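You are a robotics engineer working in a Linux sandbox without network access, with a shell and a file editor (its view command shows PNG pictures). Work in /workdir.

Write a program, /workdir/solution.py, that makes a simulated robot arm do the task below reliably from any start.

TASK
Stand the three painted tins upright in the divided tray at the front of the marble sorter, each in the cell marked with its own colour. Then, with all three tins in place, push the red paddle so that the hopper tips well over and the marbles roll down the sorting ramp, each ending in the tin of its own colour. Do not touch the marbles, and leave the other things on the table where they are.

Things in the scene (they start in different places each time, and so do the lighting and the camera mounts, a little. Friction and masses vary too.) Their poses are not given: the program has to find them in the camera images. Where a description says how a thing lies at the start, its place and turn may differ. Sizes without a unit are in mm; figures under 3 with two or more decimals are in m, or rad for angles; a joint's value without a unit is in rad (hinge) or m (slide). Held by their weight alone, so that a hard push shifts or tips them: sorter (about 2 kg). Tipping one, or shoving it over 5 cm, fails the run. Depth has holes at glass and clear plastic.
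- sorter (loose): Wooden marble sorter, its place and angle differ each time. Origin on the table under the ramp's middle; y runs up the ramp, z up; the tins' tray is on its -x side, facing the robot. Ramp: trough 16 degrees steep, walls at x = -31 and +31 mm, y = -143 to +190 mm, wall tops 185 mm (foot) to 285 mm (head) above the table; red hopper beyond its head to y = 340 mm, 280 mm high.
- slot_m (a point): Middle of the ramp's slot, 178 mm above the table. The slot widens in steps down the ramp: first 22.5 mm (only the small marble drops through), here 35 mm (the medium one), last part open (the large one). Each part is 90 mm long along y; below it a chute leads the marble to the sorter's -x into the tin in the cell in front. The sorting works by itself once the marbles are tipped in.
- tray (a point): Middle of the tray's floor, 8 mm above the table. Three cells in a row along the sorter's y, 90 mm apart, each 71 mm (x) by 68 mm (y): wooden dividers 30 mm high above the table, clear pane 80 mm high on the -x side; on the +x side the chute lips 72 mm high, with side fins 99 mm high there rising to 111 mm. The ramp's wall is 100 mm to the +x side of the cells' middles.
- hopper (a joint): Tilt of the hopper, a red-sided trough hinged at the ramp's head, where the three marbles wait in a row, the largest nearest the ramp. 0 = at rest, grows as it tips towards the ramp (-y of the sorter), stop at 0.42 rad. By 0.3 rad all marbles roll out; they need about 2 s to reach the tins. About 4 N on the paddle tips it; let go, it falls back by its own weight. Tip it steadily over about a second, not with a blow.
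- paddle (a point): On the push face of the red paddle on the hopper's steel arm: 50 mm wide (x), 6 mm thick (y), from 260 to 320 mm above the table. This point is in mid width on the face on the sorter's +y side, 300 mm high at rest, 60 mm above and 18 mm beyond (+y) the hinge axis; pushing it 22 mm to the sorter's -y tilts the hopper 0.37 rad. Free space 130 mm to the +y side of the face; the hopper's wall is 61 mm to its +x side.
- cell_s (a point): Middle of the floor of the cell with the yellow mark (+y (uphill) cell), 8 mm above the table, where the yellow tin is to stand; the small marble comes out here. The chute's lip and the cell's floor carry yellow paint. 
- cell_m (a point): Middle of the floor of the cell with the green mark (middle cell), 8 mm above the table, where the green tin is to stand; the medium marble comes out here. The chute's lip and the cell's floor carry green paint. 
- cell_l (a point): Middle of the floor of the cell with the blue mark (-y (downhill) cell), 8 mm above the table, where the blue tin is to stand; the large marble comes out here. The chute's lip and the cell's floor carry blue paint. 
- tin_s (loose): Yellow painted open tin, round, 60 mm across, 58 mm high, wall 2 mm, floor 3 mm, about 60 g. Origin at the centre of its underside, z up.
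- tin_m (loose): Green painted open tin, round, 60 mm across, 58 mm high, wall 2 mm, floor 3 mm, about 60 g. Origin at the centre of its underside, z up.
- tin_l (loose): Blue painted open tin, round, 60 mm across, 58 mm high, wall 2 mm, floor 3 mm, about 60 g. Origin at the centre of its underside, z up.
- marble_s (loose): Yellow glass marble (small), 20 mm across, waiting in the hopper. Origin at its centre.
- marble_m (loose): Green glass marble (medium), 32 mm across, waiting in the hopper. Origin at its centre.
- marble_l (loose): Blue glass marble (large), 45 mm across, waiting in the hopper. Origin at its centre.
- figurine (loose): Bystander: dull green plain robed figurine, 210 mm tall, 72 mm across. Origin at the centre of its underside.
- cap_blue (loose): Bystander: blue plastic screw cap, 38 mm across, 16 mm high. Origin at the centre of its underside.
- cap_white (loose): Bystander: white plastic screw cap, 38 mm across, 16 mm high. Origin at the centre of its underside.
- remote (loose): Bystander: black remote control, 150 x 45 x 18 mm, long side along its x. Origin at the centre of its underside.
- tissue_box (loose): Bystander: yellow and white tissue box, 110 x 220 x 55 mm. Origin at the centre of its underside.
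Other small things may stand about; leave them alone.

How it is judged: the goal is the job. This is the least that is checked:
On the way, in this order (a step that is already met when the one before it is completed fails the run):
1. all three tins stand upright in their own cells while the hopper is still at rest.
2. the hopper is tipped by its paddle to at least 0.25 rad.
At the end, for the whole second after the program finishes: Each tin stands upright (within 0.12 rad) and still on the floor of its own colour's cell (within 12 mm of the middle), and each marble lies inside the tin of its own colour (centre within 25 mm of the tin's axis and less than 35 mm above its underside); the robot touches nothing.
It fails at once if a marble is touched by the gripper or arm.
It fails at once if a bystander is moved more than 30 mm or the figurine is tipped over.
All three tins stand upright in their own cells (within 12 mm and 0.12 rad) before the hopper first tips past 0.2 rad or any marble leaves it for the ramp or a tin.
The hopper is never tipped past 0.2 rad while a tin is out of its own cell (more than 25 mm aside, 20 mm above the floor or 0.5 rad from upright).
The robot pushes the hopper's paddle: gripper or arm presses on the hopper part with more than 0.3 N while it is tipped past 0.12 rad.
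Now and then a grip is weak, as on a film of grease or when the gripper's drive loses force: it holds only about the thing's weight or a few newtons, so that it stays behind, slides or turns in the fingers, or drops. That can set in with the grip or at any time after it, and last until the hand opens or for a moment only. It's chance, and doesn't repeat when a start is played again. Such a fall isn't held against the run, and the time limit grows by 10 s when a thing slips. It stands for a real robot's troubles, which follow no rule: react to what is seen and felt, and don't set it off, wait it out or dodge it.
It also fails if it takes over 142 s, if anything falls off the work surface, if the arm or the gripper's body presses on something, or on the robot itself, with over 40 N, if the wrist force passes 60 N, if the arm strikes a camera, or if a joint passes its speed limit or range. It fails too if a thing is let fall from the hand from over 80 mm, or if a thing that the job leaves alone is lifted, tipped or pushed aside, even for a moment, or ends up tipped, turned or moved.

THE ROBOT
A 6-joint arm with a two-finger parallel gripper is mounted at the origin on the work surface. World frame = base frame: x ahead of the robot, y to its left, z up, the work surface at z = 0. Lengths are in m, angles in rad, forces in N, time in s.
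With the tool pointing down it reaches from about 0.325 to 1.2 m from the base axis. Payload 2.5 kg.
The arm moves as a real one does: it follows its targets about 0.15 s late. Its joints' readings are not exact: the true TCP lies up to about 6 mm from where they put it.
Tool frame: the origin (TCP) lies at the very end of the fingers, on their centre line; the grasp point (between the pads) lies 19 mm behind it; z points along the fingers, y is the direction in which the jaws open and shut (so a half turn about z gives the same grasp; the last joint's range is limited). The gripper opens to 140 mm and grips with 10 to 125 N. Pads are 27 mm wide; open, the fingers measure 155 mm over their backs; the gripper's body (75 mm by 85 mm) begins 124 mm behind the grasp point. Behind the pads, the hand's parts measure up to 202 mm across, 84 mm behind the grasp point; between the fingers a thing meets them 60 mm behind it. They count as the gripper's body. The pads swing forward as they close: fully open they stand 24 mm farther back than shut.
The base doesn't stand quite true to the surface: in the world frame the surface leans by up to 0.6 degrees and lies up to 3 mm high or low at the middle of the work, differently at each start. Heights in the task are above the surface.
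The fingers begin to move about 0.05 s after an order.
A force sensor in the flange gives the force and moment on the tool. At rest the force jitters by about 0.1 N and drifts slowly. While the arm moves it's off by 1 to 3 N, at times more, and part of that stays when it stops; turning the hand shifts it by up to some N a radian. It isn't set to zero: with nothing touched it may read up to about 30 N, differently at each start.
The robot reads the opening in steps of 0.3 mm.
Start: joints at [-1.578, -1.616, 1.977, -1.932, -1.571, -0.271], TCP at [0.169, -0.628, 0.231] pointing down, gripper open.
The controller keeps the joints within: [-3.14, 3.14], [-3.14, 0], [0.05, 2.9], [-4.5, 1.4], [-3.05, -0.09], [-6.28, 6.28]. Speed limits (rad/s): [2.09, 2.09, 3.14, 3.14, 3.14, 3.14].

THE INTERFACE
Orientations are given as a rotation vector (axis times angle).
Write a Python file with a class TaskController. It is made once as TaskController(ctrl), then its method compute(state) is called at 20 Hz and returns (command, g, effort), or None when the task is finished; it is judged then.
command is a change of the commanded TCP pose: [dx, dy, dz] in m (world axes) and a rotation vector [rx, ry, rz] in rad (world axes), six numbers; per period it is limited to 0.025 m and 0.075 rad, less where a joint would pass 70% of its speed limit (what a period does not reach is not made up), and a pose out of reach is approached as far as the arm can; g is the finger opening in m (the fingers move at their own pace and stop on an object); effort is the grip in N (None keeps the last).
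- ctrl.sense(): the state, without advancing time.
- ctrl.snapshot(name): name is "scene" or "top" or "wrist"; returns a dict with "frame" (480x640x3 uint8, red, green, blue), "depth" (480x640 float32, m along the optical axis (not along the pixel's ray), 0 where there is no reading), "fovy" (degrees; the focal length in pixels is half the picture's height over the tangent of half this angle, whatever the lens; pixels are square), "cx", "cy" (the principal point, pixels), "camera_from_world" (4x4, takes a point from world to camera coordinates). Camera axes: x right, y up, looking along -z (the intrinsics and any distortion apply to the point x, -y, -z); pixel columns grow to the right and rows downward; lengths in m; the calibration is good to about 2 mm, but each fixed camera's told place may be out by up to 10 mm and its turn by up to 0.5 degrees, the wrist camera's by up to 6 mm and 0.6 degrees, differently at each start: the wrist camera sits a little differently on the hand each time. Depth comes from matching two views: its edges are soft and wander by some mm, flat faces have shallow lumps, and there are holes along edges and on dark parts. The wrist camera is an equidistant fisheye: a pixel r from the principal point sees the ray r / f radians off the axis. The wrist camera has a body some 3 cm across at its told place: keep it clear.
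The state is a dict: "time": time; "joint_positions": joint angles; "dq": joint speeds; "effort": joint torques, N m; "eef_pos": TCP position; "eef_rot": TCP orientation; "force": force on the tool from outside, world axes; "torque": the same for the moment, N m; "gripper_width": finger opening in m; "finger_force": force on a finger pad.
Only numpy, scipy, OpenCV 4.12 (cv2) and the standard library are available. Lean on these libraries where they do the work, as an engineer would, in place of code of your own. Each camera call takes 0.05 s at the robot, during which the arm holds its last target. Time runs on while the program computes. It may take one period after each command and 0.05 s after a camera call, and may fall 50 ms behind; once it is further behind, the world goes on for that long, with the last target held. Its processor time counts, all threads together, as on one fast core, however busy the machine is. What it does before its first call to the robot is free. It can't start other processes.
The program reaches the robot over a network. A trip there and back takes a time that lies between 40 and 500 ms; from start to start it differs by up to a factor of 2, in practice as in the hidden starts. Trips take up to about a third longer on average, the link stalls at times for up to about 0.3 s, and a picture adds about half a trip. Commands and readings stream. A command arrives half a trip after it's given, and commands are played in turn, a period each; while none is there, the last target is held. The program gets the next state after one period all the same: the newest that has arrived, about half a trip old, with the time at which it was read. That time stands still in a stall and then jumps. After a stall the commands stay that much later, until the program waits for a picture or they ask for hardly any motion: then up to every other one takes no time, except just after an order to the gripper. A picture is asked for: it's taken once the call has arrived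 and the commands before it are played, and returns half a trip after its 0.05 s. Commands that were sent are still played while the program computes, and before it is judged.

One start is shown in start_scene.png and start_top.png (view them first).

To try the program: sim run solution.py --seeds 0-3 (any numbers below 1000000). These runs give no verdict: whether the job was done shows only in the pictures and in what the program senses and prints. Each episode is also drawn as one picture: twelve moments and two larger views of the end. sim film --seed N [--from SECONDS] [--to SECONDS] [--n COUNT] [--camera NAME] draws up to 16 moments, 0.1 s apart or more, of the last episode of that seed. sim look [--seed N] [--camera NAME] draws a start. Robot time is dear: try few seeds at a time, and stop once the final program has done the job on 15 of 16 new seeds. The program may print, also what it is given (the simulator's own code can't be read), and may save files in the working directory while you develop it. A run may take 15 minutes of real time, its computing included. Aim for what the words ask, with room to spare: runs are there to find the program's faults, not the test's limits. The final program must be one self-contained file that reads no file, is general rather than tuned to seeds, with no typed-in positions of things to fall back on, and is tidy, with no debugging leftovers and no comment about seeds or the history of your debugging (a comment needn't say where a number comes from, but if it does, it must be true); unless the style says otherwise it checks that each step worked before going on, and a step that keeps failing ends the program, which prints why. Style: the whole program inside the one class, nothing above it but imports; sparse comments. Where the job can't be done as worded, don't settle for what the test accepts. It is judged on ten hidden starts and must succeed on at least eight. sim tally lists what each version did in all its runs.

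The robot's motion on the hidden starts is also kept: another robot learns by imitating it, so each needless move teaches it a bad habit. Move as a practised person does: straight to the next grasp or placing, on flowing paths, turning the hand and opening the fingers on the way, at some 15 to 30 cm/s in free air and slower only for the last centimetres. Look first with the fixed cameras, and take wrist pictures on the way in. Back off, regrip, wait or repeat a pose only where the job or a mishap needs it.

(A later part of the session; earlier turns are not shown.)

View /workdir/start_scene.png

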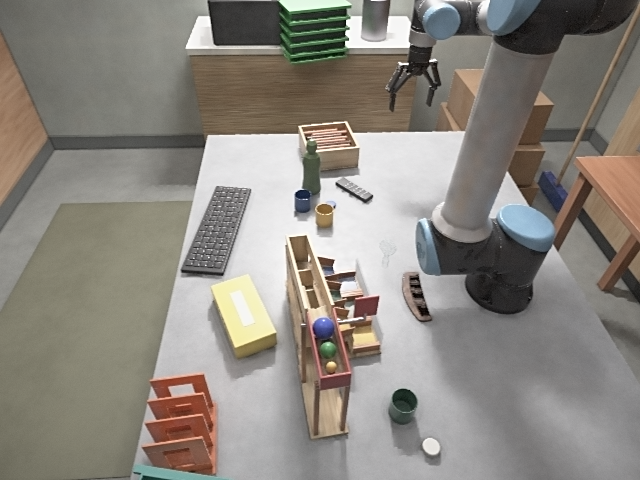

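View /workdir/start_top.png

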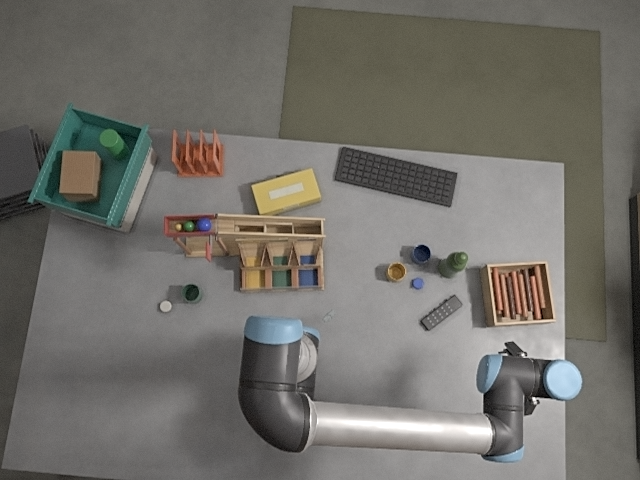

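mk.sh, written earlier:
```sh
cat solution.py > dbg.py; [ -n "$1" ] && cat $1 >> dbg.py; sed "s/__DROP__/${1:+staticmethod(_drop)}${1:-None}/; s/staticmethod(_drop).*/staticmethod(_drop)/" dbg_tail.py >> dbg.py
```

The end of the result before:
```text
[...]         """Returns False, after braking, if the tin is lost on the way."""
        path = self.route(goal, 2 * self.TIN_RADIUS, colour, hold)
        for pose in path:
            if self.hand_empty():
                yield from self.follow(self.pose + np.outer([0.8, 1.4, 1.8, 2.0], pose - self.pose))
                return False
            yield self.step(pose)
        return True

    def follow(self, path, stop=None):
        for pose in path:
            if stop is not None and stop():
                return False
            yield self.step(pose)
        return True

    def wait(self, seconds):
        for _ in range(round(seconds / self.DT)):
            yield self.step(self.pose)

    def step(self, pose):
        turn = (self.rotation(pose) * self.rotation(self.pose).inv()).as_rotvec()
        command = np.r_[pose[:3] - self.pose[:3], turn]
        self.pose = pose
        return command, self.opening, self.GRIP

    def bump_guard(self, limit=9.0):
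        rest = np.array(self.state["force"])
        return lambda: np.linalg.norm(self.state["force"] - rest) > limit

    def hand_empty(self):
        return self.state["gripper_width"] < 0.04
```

```bash
cd /workdir && sim film --seed 101 --from 13.5 --to 18 --n 16 --camera scene; sim film --seed 101 --from 13.5 --to 18 --n 16 --camera wrist; cat mk.sh; ls; cat t11.py | head -60
```

```text
picture: /workdir/pics/part_2_101.png
picture: /workdir/pics/part_3_101.png
cat solution.py > dbg.py; [ -n "$1" ] && cat $1 >> dbg.py; sed "s/__DROP__/${1:+staticmethod(_drop)}${1:-None}/; s/staticmethod(_drop).*/staticmethod(_drop)/" dbg_tail.py >> dbg.py
a.png
b.png
c.png
chk.png
data
dbg.py
dbg_tail.py
drop1.py
ex.py
fuse.py
grab.py
lg.py
m_scene0.png
m_scene6.png
m_top0.png
m_top6.png
mk.sh
mont.py
nopush.py
off.py
pics
rp.py
sh.py
solution.py
start_scene.png
start_top.png
t1.py
t10.py
t11.py
t12.py
t2.py
t3.py
t4.py
t5.py
t6.py
t7.py
t8.py
t9.py
u.py
from off import *
ims=[]
for i in range(int(sys.argv[1]),int(sys.argv[2])):
    d=load(i);c=TaskController(C(d));v=c.look('top');c.tray=c.spot_sorter(v)
    if c.tray is None: print(i,'NO SORTER');continue
    o=[];ob=c.blobs;got=[]
    def bl(*a):
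        r=list(ob(*a));got[:]=r;return r
    c.blobs=bl;f=v.frame.copy()
    H=lambda p:np.median(v.hsv[tuple(np.s_[x-3:x+4] for x in c.project(v,p).astype(int)[::-1])].reshape(-1,3),0)
    for k,col in zip(c.CELL_Y,((255,255,0),(0,255,0),(0,128,255))):
        p=c.spot_tin(v,k)
        g=sorted([(abs(b.width-.06)+.1*b.spill,b.width*1000,b.spill) for b in got if .03<b.width<.09 and b.spill<.5 ])[:2]
        o.append('h%3.0f s%.2f '%tuple(H(p)[:2])+' '.join('%.0f/%.2f'%x[1:] for x in g).ljust(16))
        cv2.circle(f,tuple(c.project(v,p).astype(int)),13,col)
    print('%2d'%i,'|'.join(o),'cells h%.0f s%.2f h%.0f s%.2f'%(*H(c.apply(c.tray,[0,0,.008]))[:2],*H(c.apply(c.tray,[0,-.09,.008]))[:2]))
    for b in c.SORTER[[0,-2]]: cv2.polylines(f,[cv2.convexHull(c.project(v,c.apply(c.tray,list(product(*b)))).astype(np.int32))],True,(0,255,255))
    ims.append(f[170:350,130:490])
ims+=[0*ims[0]]*(-len(ims)%5)
cv2.imwrite('a.png',np.vstack([np.hstack(ims[k:k+5]) for k in range(0,len(ims),5)])[...,::-1])
```

View /workdir/pics/part_2_101.png

View /workdir/pics/part_3_101.png

```bash
cd /workdir && cat dbg_tail.py off.py t9.py grab.py rp.py; ls data | head -100
```

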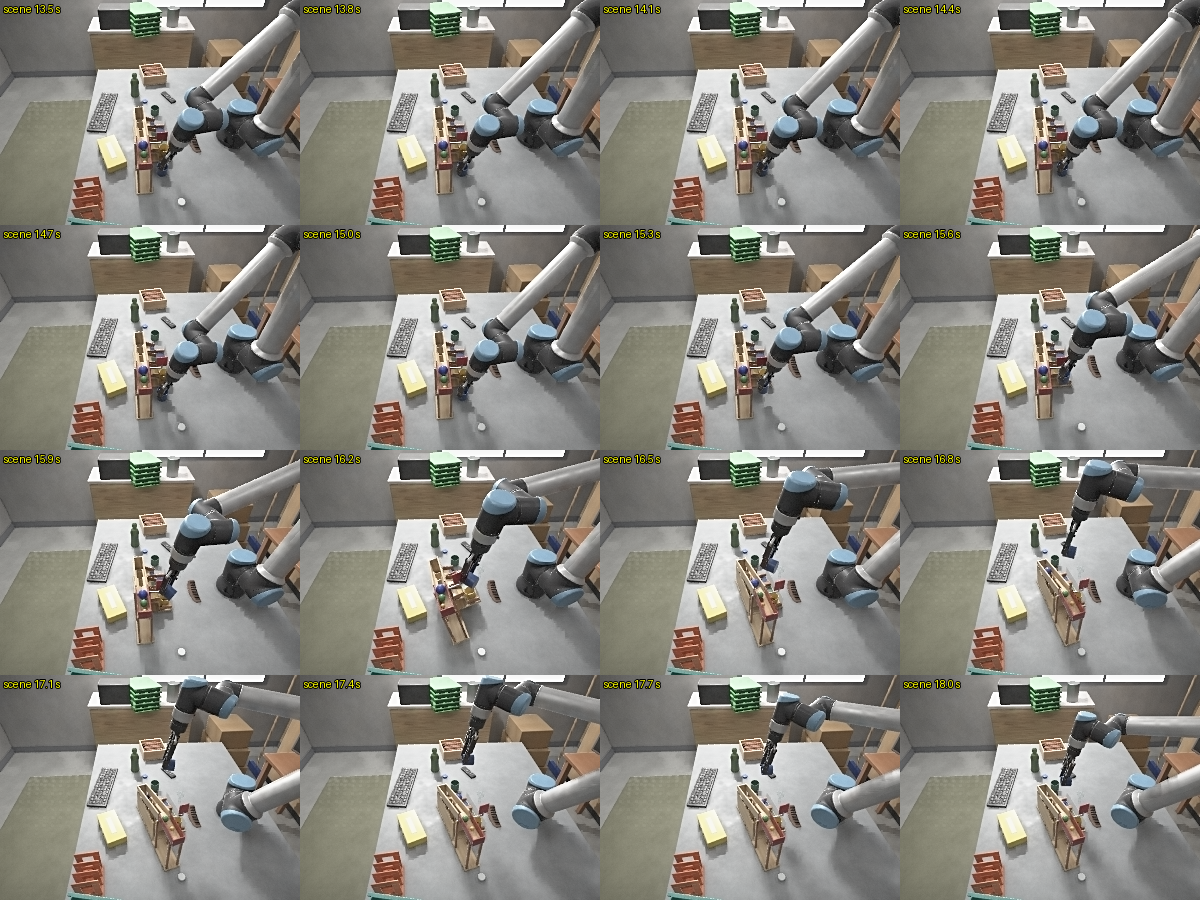

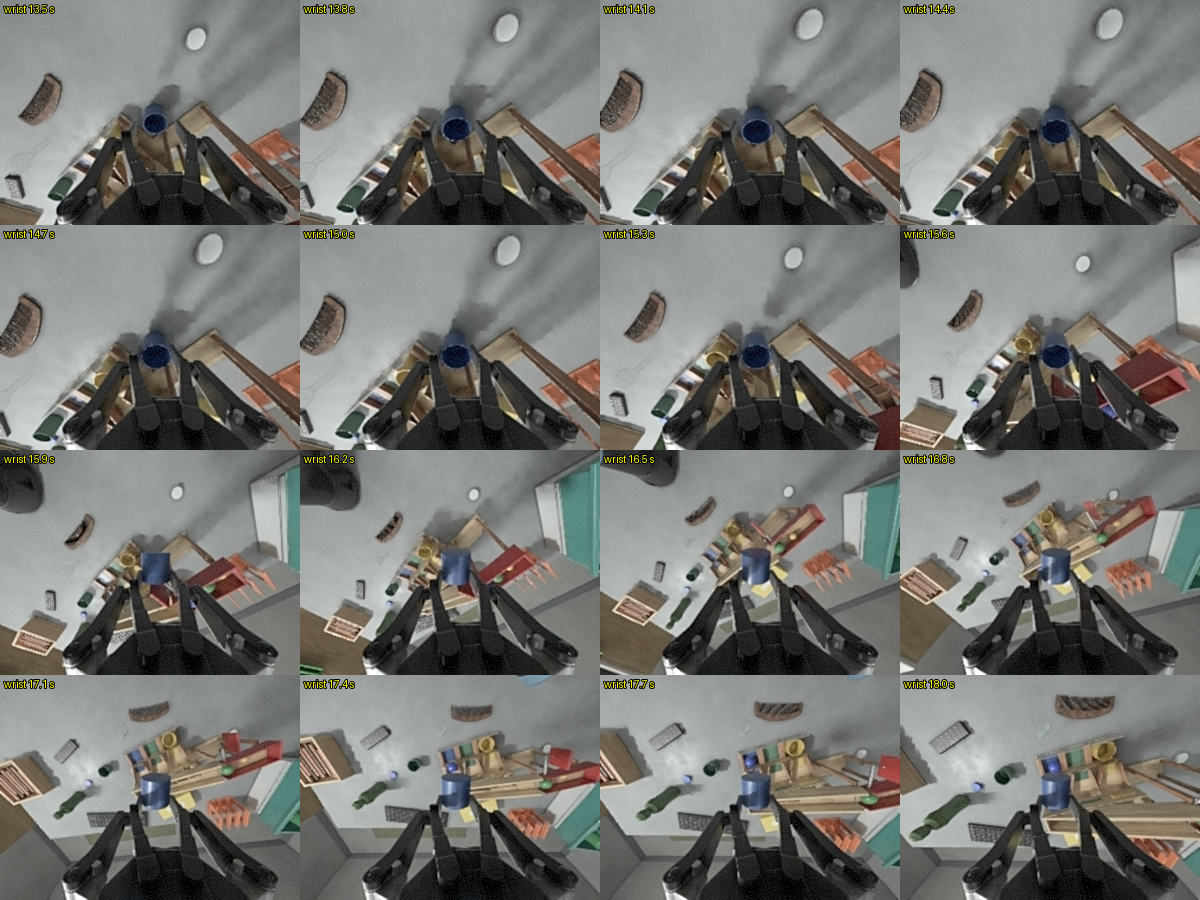

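```text


import pickle as _pk, time as _tm, os as _os
_Base = TaskController
class TaskController(_Base):
    DROP = __DROP__
    def __init__(s, ctrl):
        s.shots=[]; s.log=[]; np.set_printoptions(precision=4,suppress=True,linewidth=200)
        class W:
            def snapshot(_, n):
                r=ctrl.snapshot(n); s.shots.append((n,r,s.state['time'],s.pose.copy(),None if s.tray is None else s.tray.copy())); return r
            def sense(_): return ctrl.sense()
        super().__init__(W())
        s.sc=[]; s.drop_n=0; s.dropping=0
    def compute(s, st):
        r=super().compute(st)
        s.log.append((st,s.pose.copy(),s.opening))
        if r is not None and s.DROP: r=s.DROP(s,r)
        if r is None:
            print('end',st['time'])
            _pk.dump((s.shots[:3]+s.shots[3:][-22:],s.log,s.mount_error),open('/workdir/data/run_%.4f.pkl'%abs(s.shots[0][1]['camera_from_world'][0,3]),'wb'))
            print('run_%.4f'%abs(s.shots[0][1]['camera_from_world'][0,3]))
        return r
    def p(s,*a): print('%5.1f'%s.state['time'],' '.join(map(str,a)).replace('array','').replace('np.float64',''))
    def fit_tin(s,v,pts,g,tilt=True):
        r=super().fit_tin(v,pts,g,tilt); s.last=(len(pts),round(r.score,2)); s.sc.append(round(r.score,3)); return r
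    def find_tin(s,v,c,e=None):
        r=super().find_tin(v,c,e)
        s.p('find',c,None if r is None else ('tray',s.apply(np.linalg.inv(s.tray),r.centre),'ax',r.axis,round(r.score,2),s.last[0])); return r
    def measure_hold(s,v,c,h):
        s.sc=[]; r=super().measure_hold(v,c,h); s.p('hold',c,None if r is None else (r.centre,r.axis,s.sc[:2],max(s.sc+[0])),'ff %.1f'%s.state['finger_force']); return r
    def measure_tray(s,v):
        a=s.tray.copy(); super().measure_tray(v); s.p('tray shift',s.tray[:3,3]-a[:3,3],'%.4f'%(s.tray[1,0]-a[1,0]))
    def measure_paddle(s,v):
        r=super().measure_paddle(v); s.p('paddle',r); return r
    def holds_marble(s,v,c):
        r=super().holds_marble(v,c); s.p('marble',c,r); return r
    def route(s,*a):
        t=_tm.process_time(); r=super().route(*a); t=_tm.process_time()-t
        L=np.linalg.norm(np.diff(r[:,:3],axis=0),axis=1).sum()
        if t>.1 or L>np.linalg.norm(r[-1,:3]-r[0,:3])*1.5: s.p('route cpu %.2f len %.2f direct %.2f top %.2f'%(t,L,np.linalg.norm(r[-1,:3]-r[0,:3]),r[:,2].max()))
        return r
    def choose_grasp(s,c):
        t=_tm.process_time(); r=super().choose_grasp(c); t=_tm.process_time()-t
        if s.tins[c].axis[2]<.98 or s.tries[c]>1: s.p('grasp',c,'yaw %.2f pitch %.2f room %.3f cpu %.2f'%(r[3]-s.tray_yaw(),r[4],s.clearance(r[None],.08,c)[0],t))
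        return r
    def choose_resting_place(s,c,h):
        r=super().choose_resting_place(c,h); s.p('rest',r[0],r[1]-s.tray_yaw(),s.resting_pose(h,*r)[4]); return r
    def look(s,n):
        v=super().look(n)
        if n=='wrist':
            e=np.linalg.inv(s.hand_frame(s.pose))@v.hand; a=Rotation.from_matrix(e[:3,:3]).magnitude()
            if np.linalg.norm(e[:3,3])>.012 or a>.06: s.p('LAG',e[:3,3],a)
        return v
    def open_end(s,v,t):
        r=super().open_end(v,t); s.p('end: same' if r@t.axis>0 else 'end: flipped'); return r
from u import *
import time,sys
from solution import *
class C:
    def __init__(s,d): s.d=d
    def snapshot(s,n): return s.d[n]
    def sense(s): return s.d['st']
def make(i):
    d=load(i);c=TaskController(C(d));c.state=d['st']
    side=Rotation.from_rotvec(c.state["eef_rot"]).apply([1,0,0]);c.pose=np.r_[c.state["eef_pos"],np.arctan2(side[1],side[0]),0.]
    c.survey();return c,d
if __name__=='__main__':
  np.set_printoptions(precision=3,suppress=True,linewidth=200);ims=[];fi=[]
  for i in range(12):
    t=time.process_time();c,d=make(i);t=time.process_time()-t
    print(i,'t%.2f'%t,'tray',c.tray[:2,3],round(c.tray_yaw()+np.pi,3),'mount',c.mount_error*1000,c.clutter.n,'fig',c.clutter.data[(c.clutter.data[:,1]<-.3)&(c.clutter.data[:,1]>-.56),2].max())
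    for k in c.tins:
        t=time.process_time();g=c.choose_grasp(k);t=time.process_time()-t
        print('   ',k,c.tins[k].centre[:2],c.apply(np.linalg.inv(c.tray),c.tins[k].centre)[:2],'yaw %.2f pitch %.2f'%(g[3]-c.tray_yaw(),g[4]),c.clearance(g[None],.08,k),'t%.2f'%t)
    v=c.look('top');f=v.frame.copy()
    for p in c.project(v,c.clutter.data): cv2.circle(f,tuple(p.astype(int)),0,(255,0,255))
    for p in c.project(v,np.array([t.centre for t in c.tins.values()])): cv2.circle(f,tuple(p.astype(int)),2,(255,0,0))
    for p in c.project(v,c.free_spots): cv2.circle(f,tuple(p.astype(int)),2,(0,255,0))
    for b in c.SORTER: cv2.polylines(f,[cv2.convexHull(c.project(v,c.apply(c.tray,list(product(*b)))).astype(np.int32))],True,(0,255,255))
    ims.append(f[120:440,100:580])
    v=c.look('wrist');f=cv2.resize(v.frame,None,fx=3,fy=3,interpolation=cv2.INTER_CUBIC)
    for s in(-1,1):
        q=c.project(v,c.apply(v.hand,[[-.0135,s*.07,-.06],[-.0135,s*.07,-.024],[.0135,s*.07,-.024],[.0135,s*.0775,-.024],[.0135,s*.0775,-.06]]))
        cv2.polylines(f,[np.int32(q*3+1.5)],False,(255,0,0))
    fi.append(np.hstack([f[800:1100,480:720],f[800:1100,1360:1600]]))
  for n,I in(('a',ims),('b',fi)): cv2.imwrite(n+'.png',np.vstack([np.hstack(I[k:k+4]) for k in(0,4,8)])[...,::-1])
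from off import *
np.set_printoptions(precision=3,suppress=True,linewidth=200);ims=[]
for i in range(40):
    try: c,d=make(i)
    except Exception as e: print(i,'FAIL',e);continue
    v=c.look('top');f=v.frame.copy()
    for k,col in zip(c.tins,((255,255,0),(0,255,0),(0,128,255))): cv2.circle(f,tuple(c.project(v,c.tins[k].centre).astype(int)),13,col)
    for b in c.SORTER[[0,-2]]: cv2.polylines(f,[cv2.convexHull(c.project(v,c.apply(c.tray,list(product(*b)))).astype(np.int32))],True,(0,255,255))
    ims.append(f[170:350,130:490]);c.opening=.14;o=[]
    def go(g,op,k=None,h=None):
        t=time.process_time();p=c.route(g,op,k,h);t=time.process_time()-t
        gap=c.clearance(p[len(p)//4:-len(p)//6],op,k,h).min() if h else c.clearance(p[len(p)//2:],op).min()
        L=np.linalg.norm(np.diff(p[:,:3],axis=0),axis=1).sum();o.append('%.2f/%.2f/%2.0f%s'%(L,p[:,2].max(),gap*1000,'!%.1f'%t if t>.2 else ''));c.pose=g;c.opening=op
    try:
      while len(c.placed)<3:
        k=c.next_tin();g=c.choose_grasp(k);go(c.backed_off(g,.08),.08);c.pose=g;h=c.in_hand(c.tins[k],c.hand_frame(g))
        P=lambda z:c.holding_pose(h,c.apply(c.tray,[0,c.CELL_Y[k],.037+z]),c.tray_yaw(),c.upright_pitch(h))
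        go(P(.115),.06,k,h);c.pose=P(0);c.opening=.08;c.tins[k]=c.in_world(h,c.hand_frame(c.pose));c.placed.add(k)
      go(c.push_pose(c.PADDLE,-.04),0.)
    except c.Failure as e: o.append(str(e))
    print(i,c.mount_error*1000,' '.join(o))
I=ims[12:]+[0*ims[0]]*5
cv2.imwrite('a.png',np.vstack([np.hstack(I[k:k+5]) for k in range(0,30,5)])[...,::-1])
import numpy as np, pickle, os, time
class TaskController:
    def __init__(s, ctrl):
        s.c=ctrl
    def compute(s, st):
        d={'st':st}
        for n in ('top','scene','wrist'):
            d[n]=s.c.snapshot(n)
        k=len(os.listdir('/workdir/data'))
        name='/workdir/data/g_%d.pkl'%(time.time()*1000)
        pickle.dump(d,open(name,'wb')); print(name)
        return None
from off import *
np.set_printoptions(precision=4,suppress=True,linewidth=200)
def replay(fn):
    shots,log,m=pickle.load(open(fn,'rb'))
    d={'st':log[0][0]}
    for n,s,*_ in shots[:3]: d[n]=s
    c=TaskController(C(d));c.state=d['st'];c.pose=shots[0][3];c.survey()
    def view(k):
        n,s,t,p,tray=shots[k];d[n]=s;c.pose=p;c.tray=tray.copy();c.tray_measured=k>4
        return c.look(n)
    return c,view,shots,log
if __name__=='__main__':
    c,view,shots,log=replay(sys.argv[1])
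    for k in range(3,12):
        v=view(k);print(k,'lag',(v.hand[:3,3]-c.pose[:3])*1000,'table',v.table,v.table@np.r_[c.tray[:2,3],1],c.tray[2,3])
        for col in c.tins:
            t=c.find_tin(v,col,c.tin(c.apply(c.tray,[0,c.CELL_Y[col],.037]),c.UP))
            if t: print('   ',col,c.apply(np.linalg.inv(c.tray),t.centre),t.axis,t.score)
    for s,p,g in log:
        if 25<s['time']<31.5: print(round(s['time'],2),c.apply(np.linalg.inv(c.tray),s['eef_pos']),round(s['gripper_width'],3),s['force'].round(1))
log.pkl
r0a.pkl
run_0.0097.pkl
run_0.0124.pkl
run_0.0189.pkl
run_0.0234.pkl
run_0.0235.pkl
run_0.0367.pkl
run_0.0376.pkl
run_0.0392.pkl
run_0.0424.pkl
run_0.0483.pkl
run_0.0653.pkl
run_0.0655.pkl
run_0.0699.pkl
run_0.0733.pkl
run_0.0736.pkl
s0.pkl
s1.pkl
s10.pkl
s11.pkl
s12.pkl
s13.pkl
s14.pkl
s15.pkl
s16.pkl
s17.pkl
s18.pkl
s19.pkl
s2.pkl
s20.pkl
s21.pkl
s22.pkl
s23.pkl
s24.pkl
s25.pkl
s26.pkl
s27.pkl
s28.pkl
s29.pkl
s3.pkl
s30.pkl
s31.pkl
s32.pkl
s33.pkl
s34.pkl
s35.pkl
s36.pkl
s37.pkl
s38.pkl
s39.pkl
s4.pkl
s5.pkl
s6.pkl
s7.pkl
s8.pkl
s9.pkl
w_held.pkl
w_high.pkl
w_pad1.pkl
w_pad2.pkl
w_tin.pkl
w_tinlow.pkl
w_tray.pkl
```

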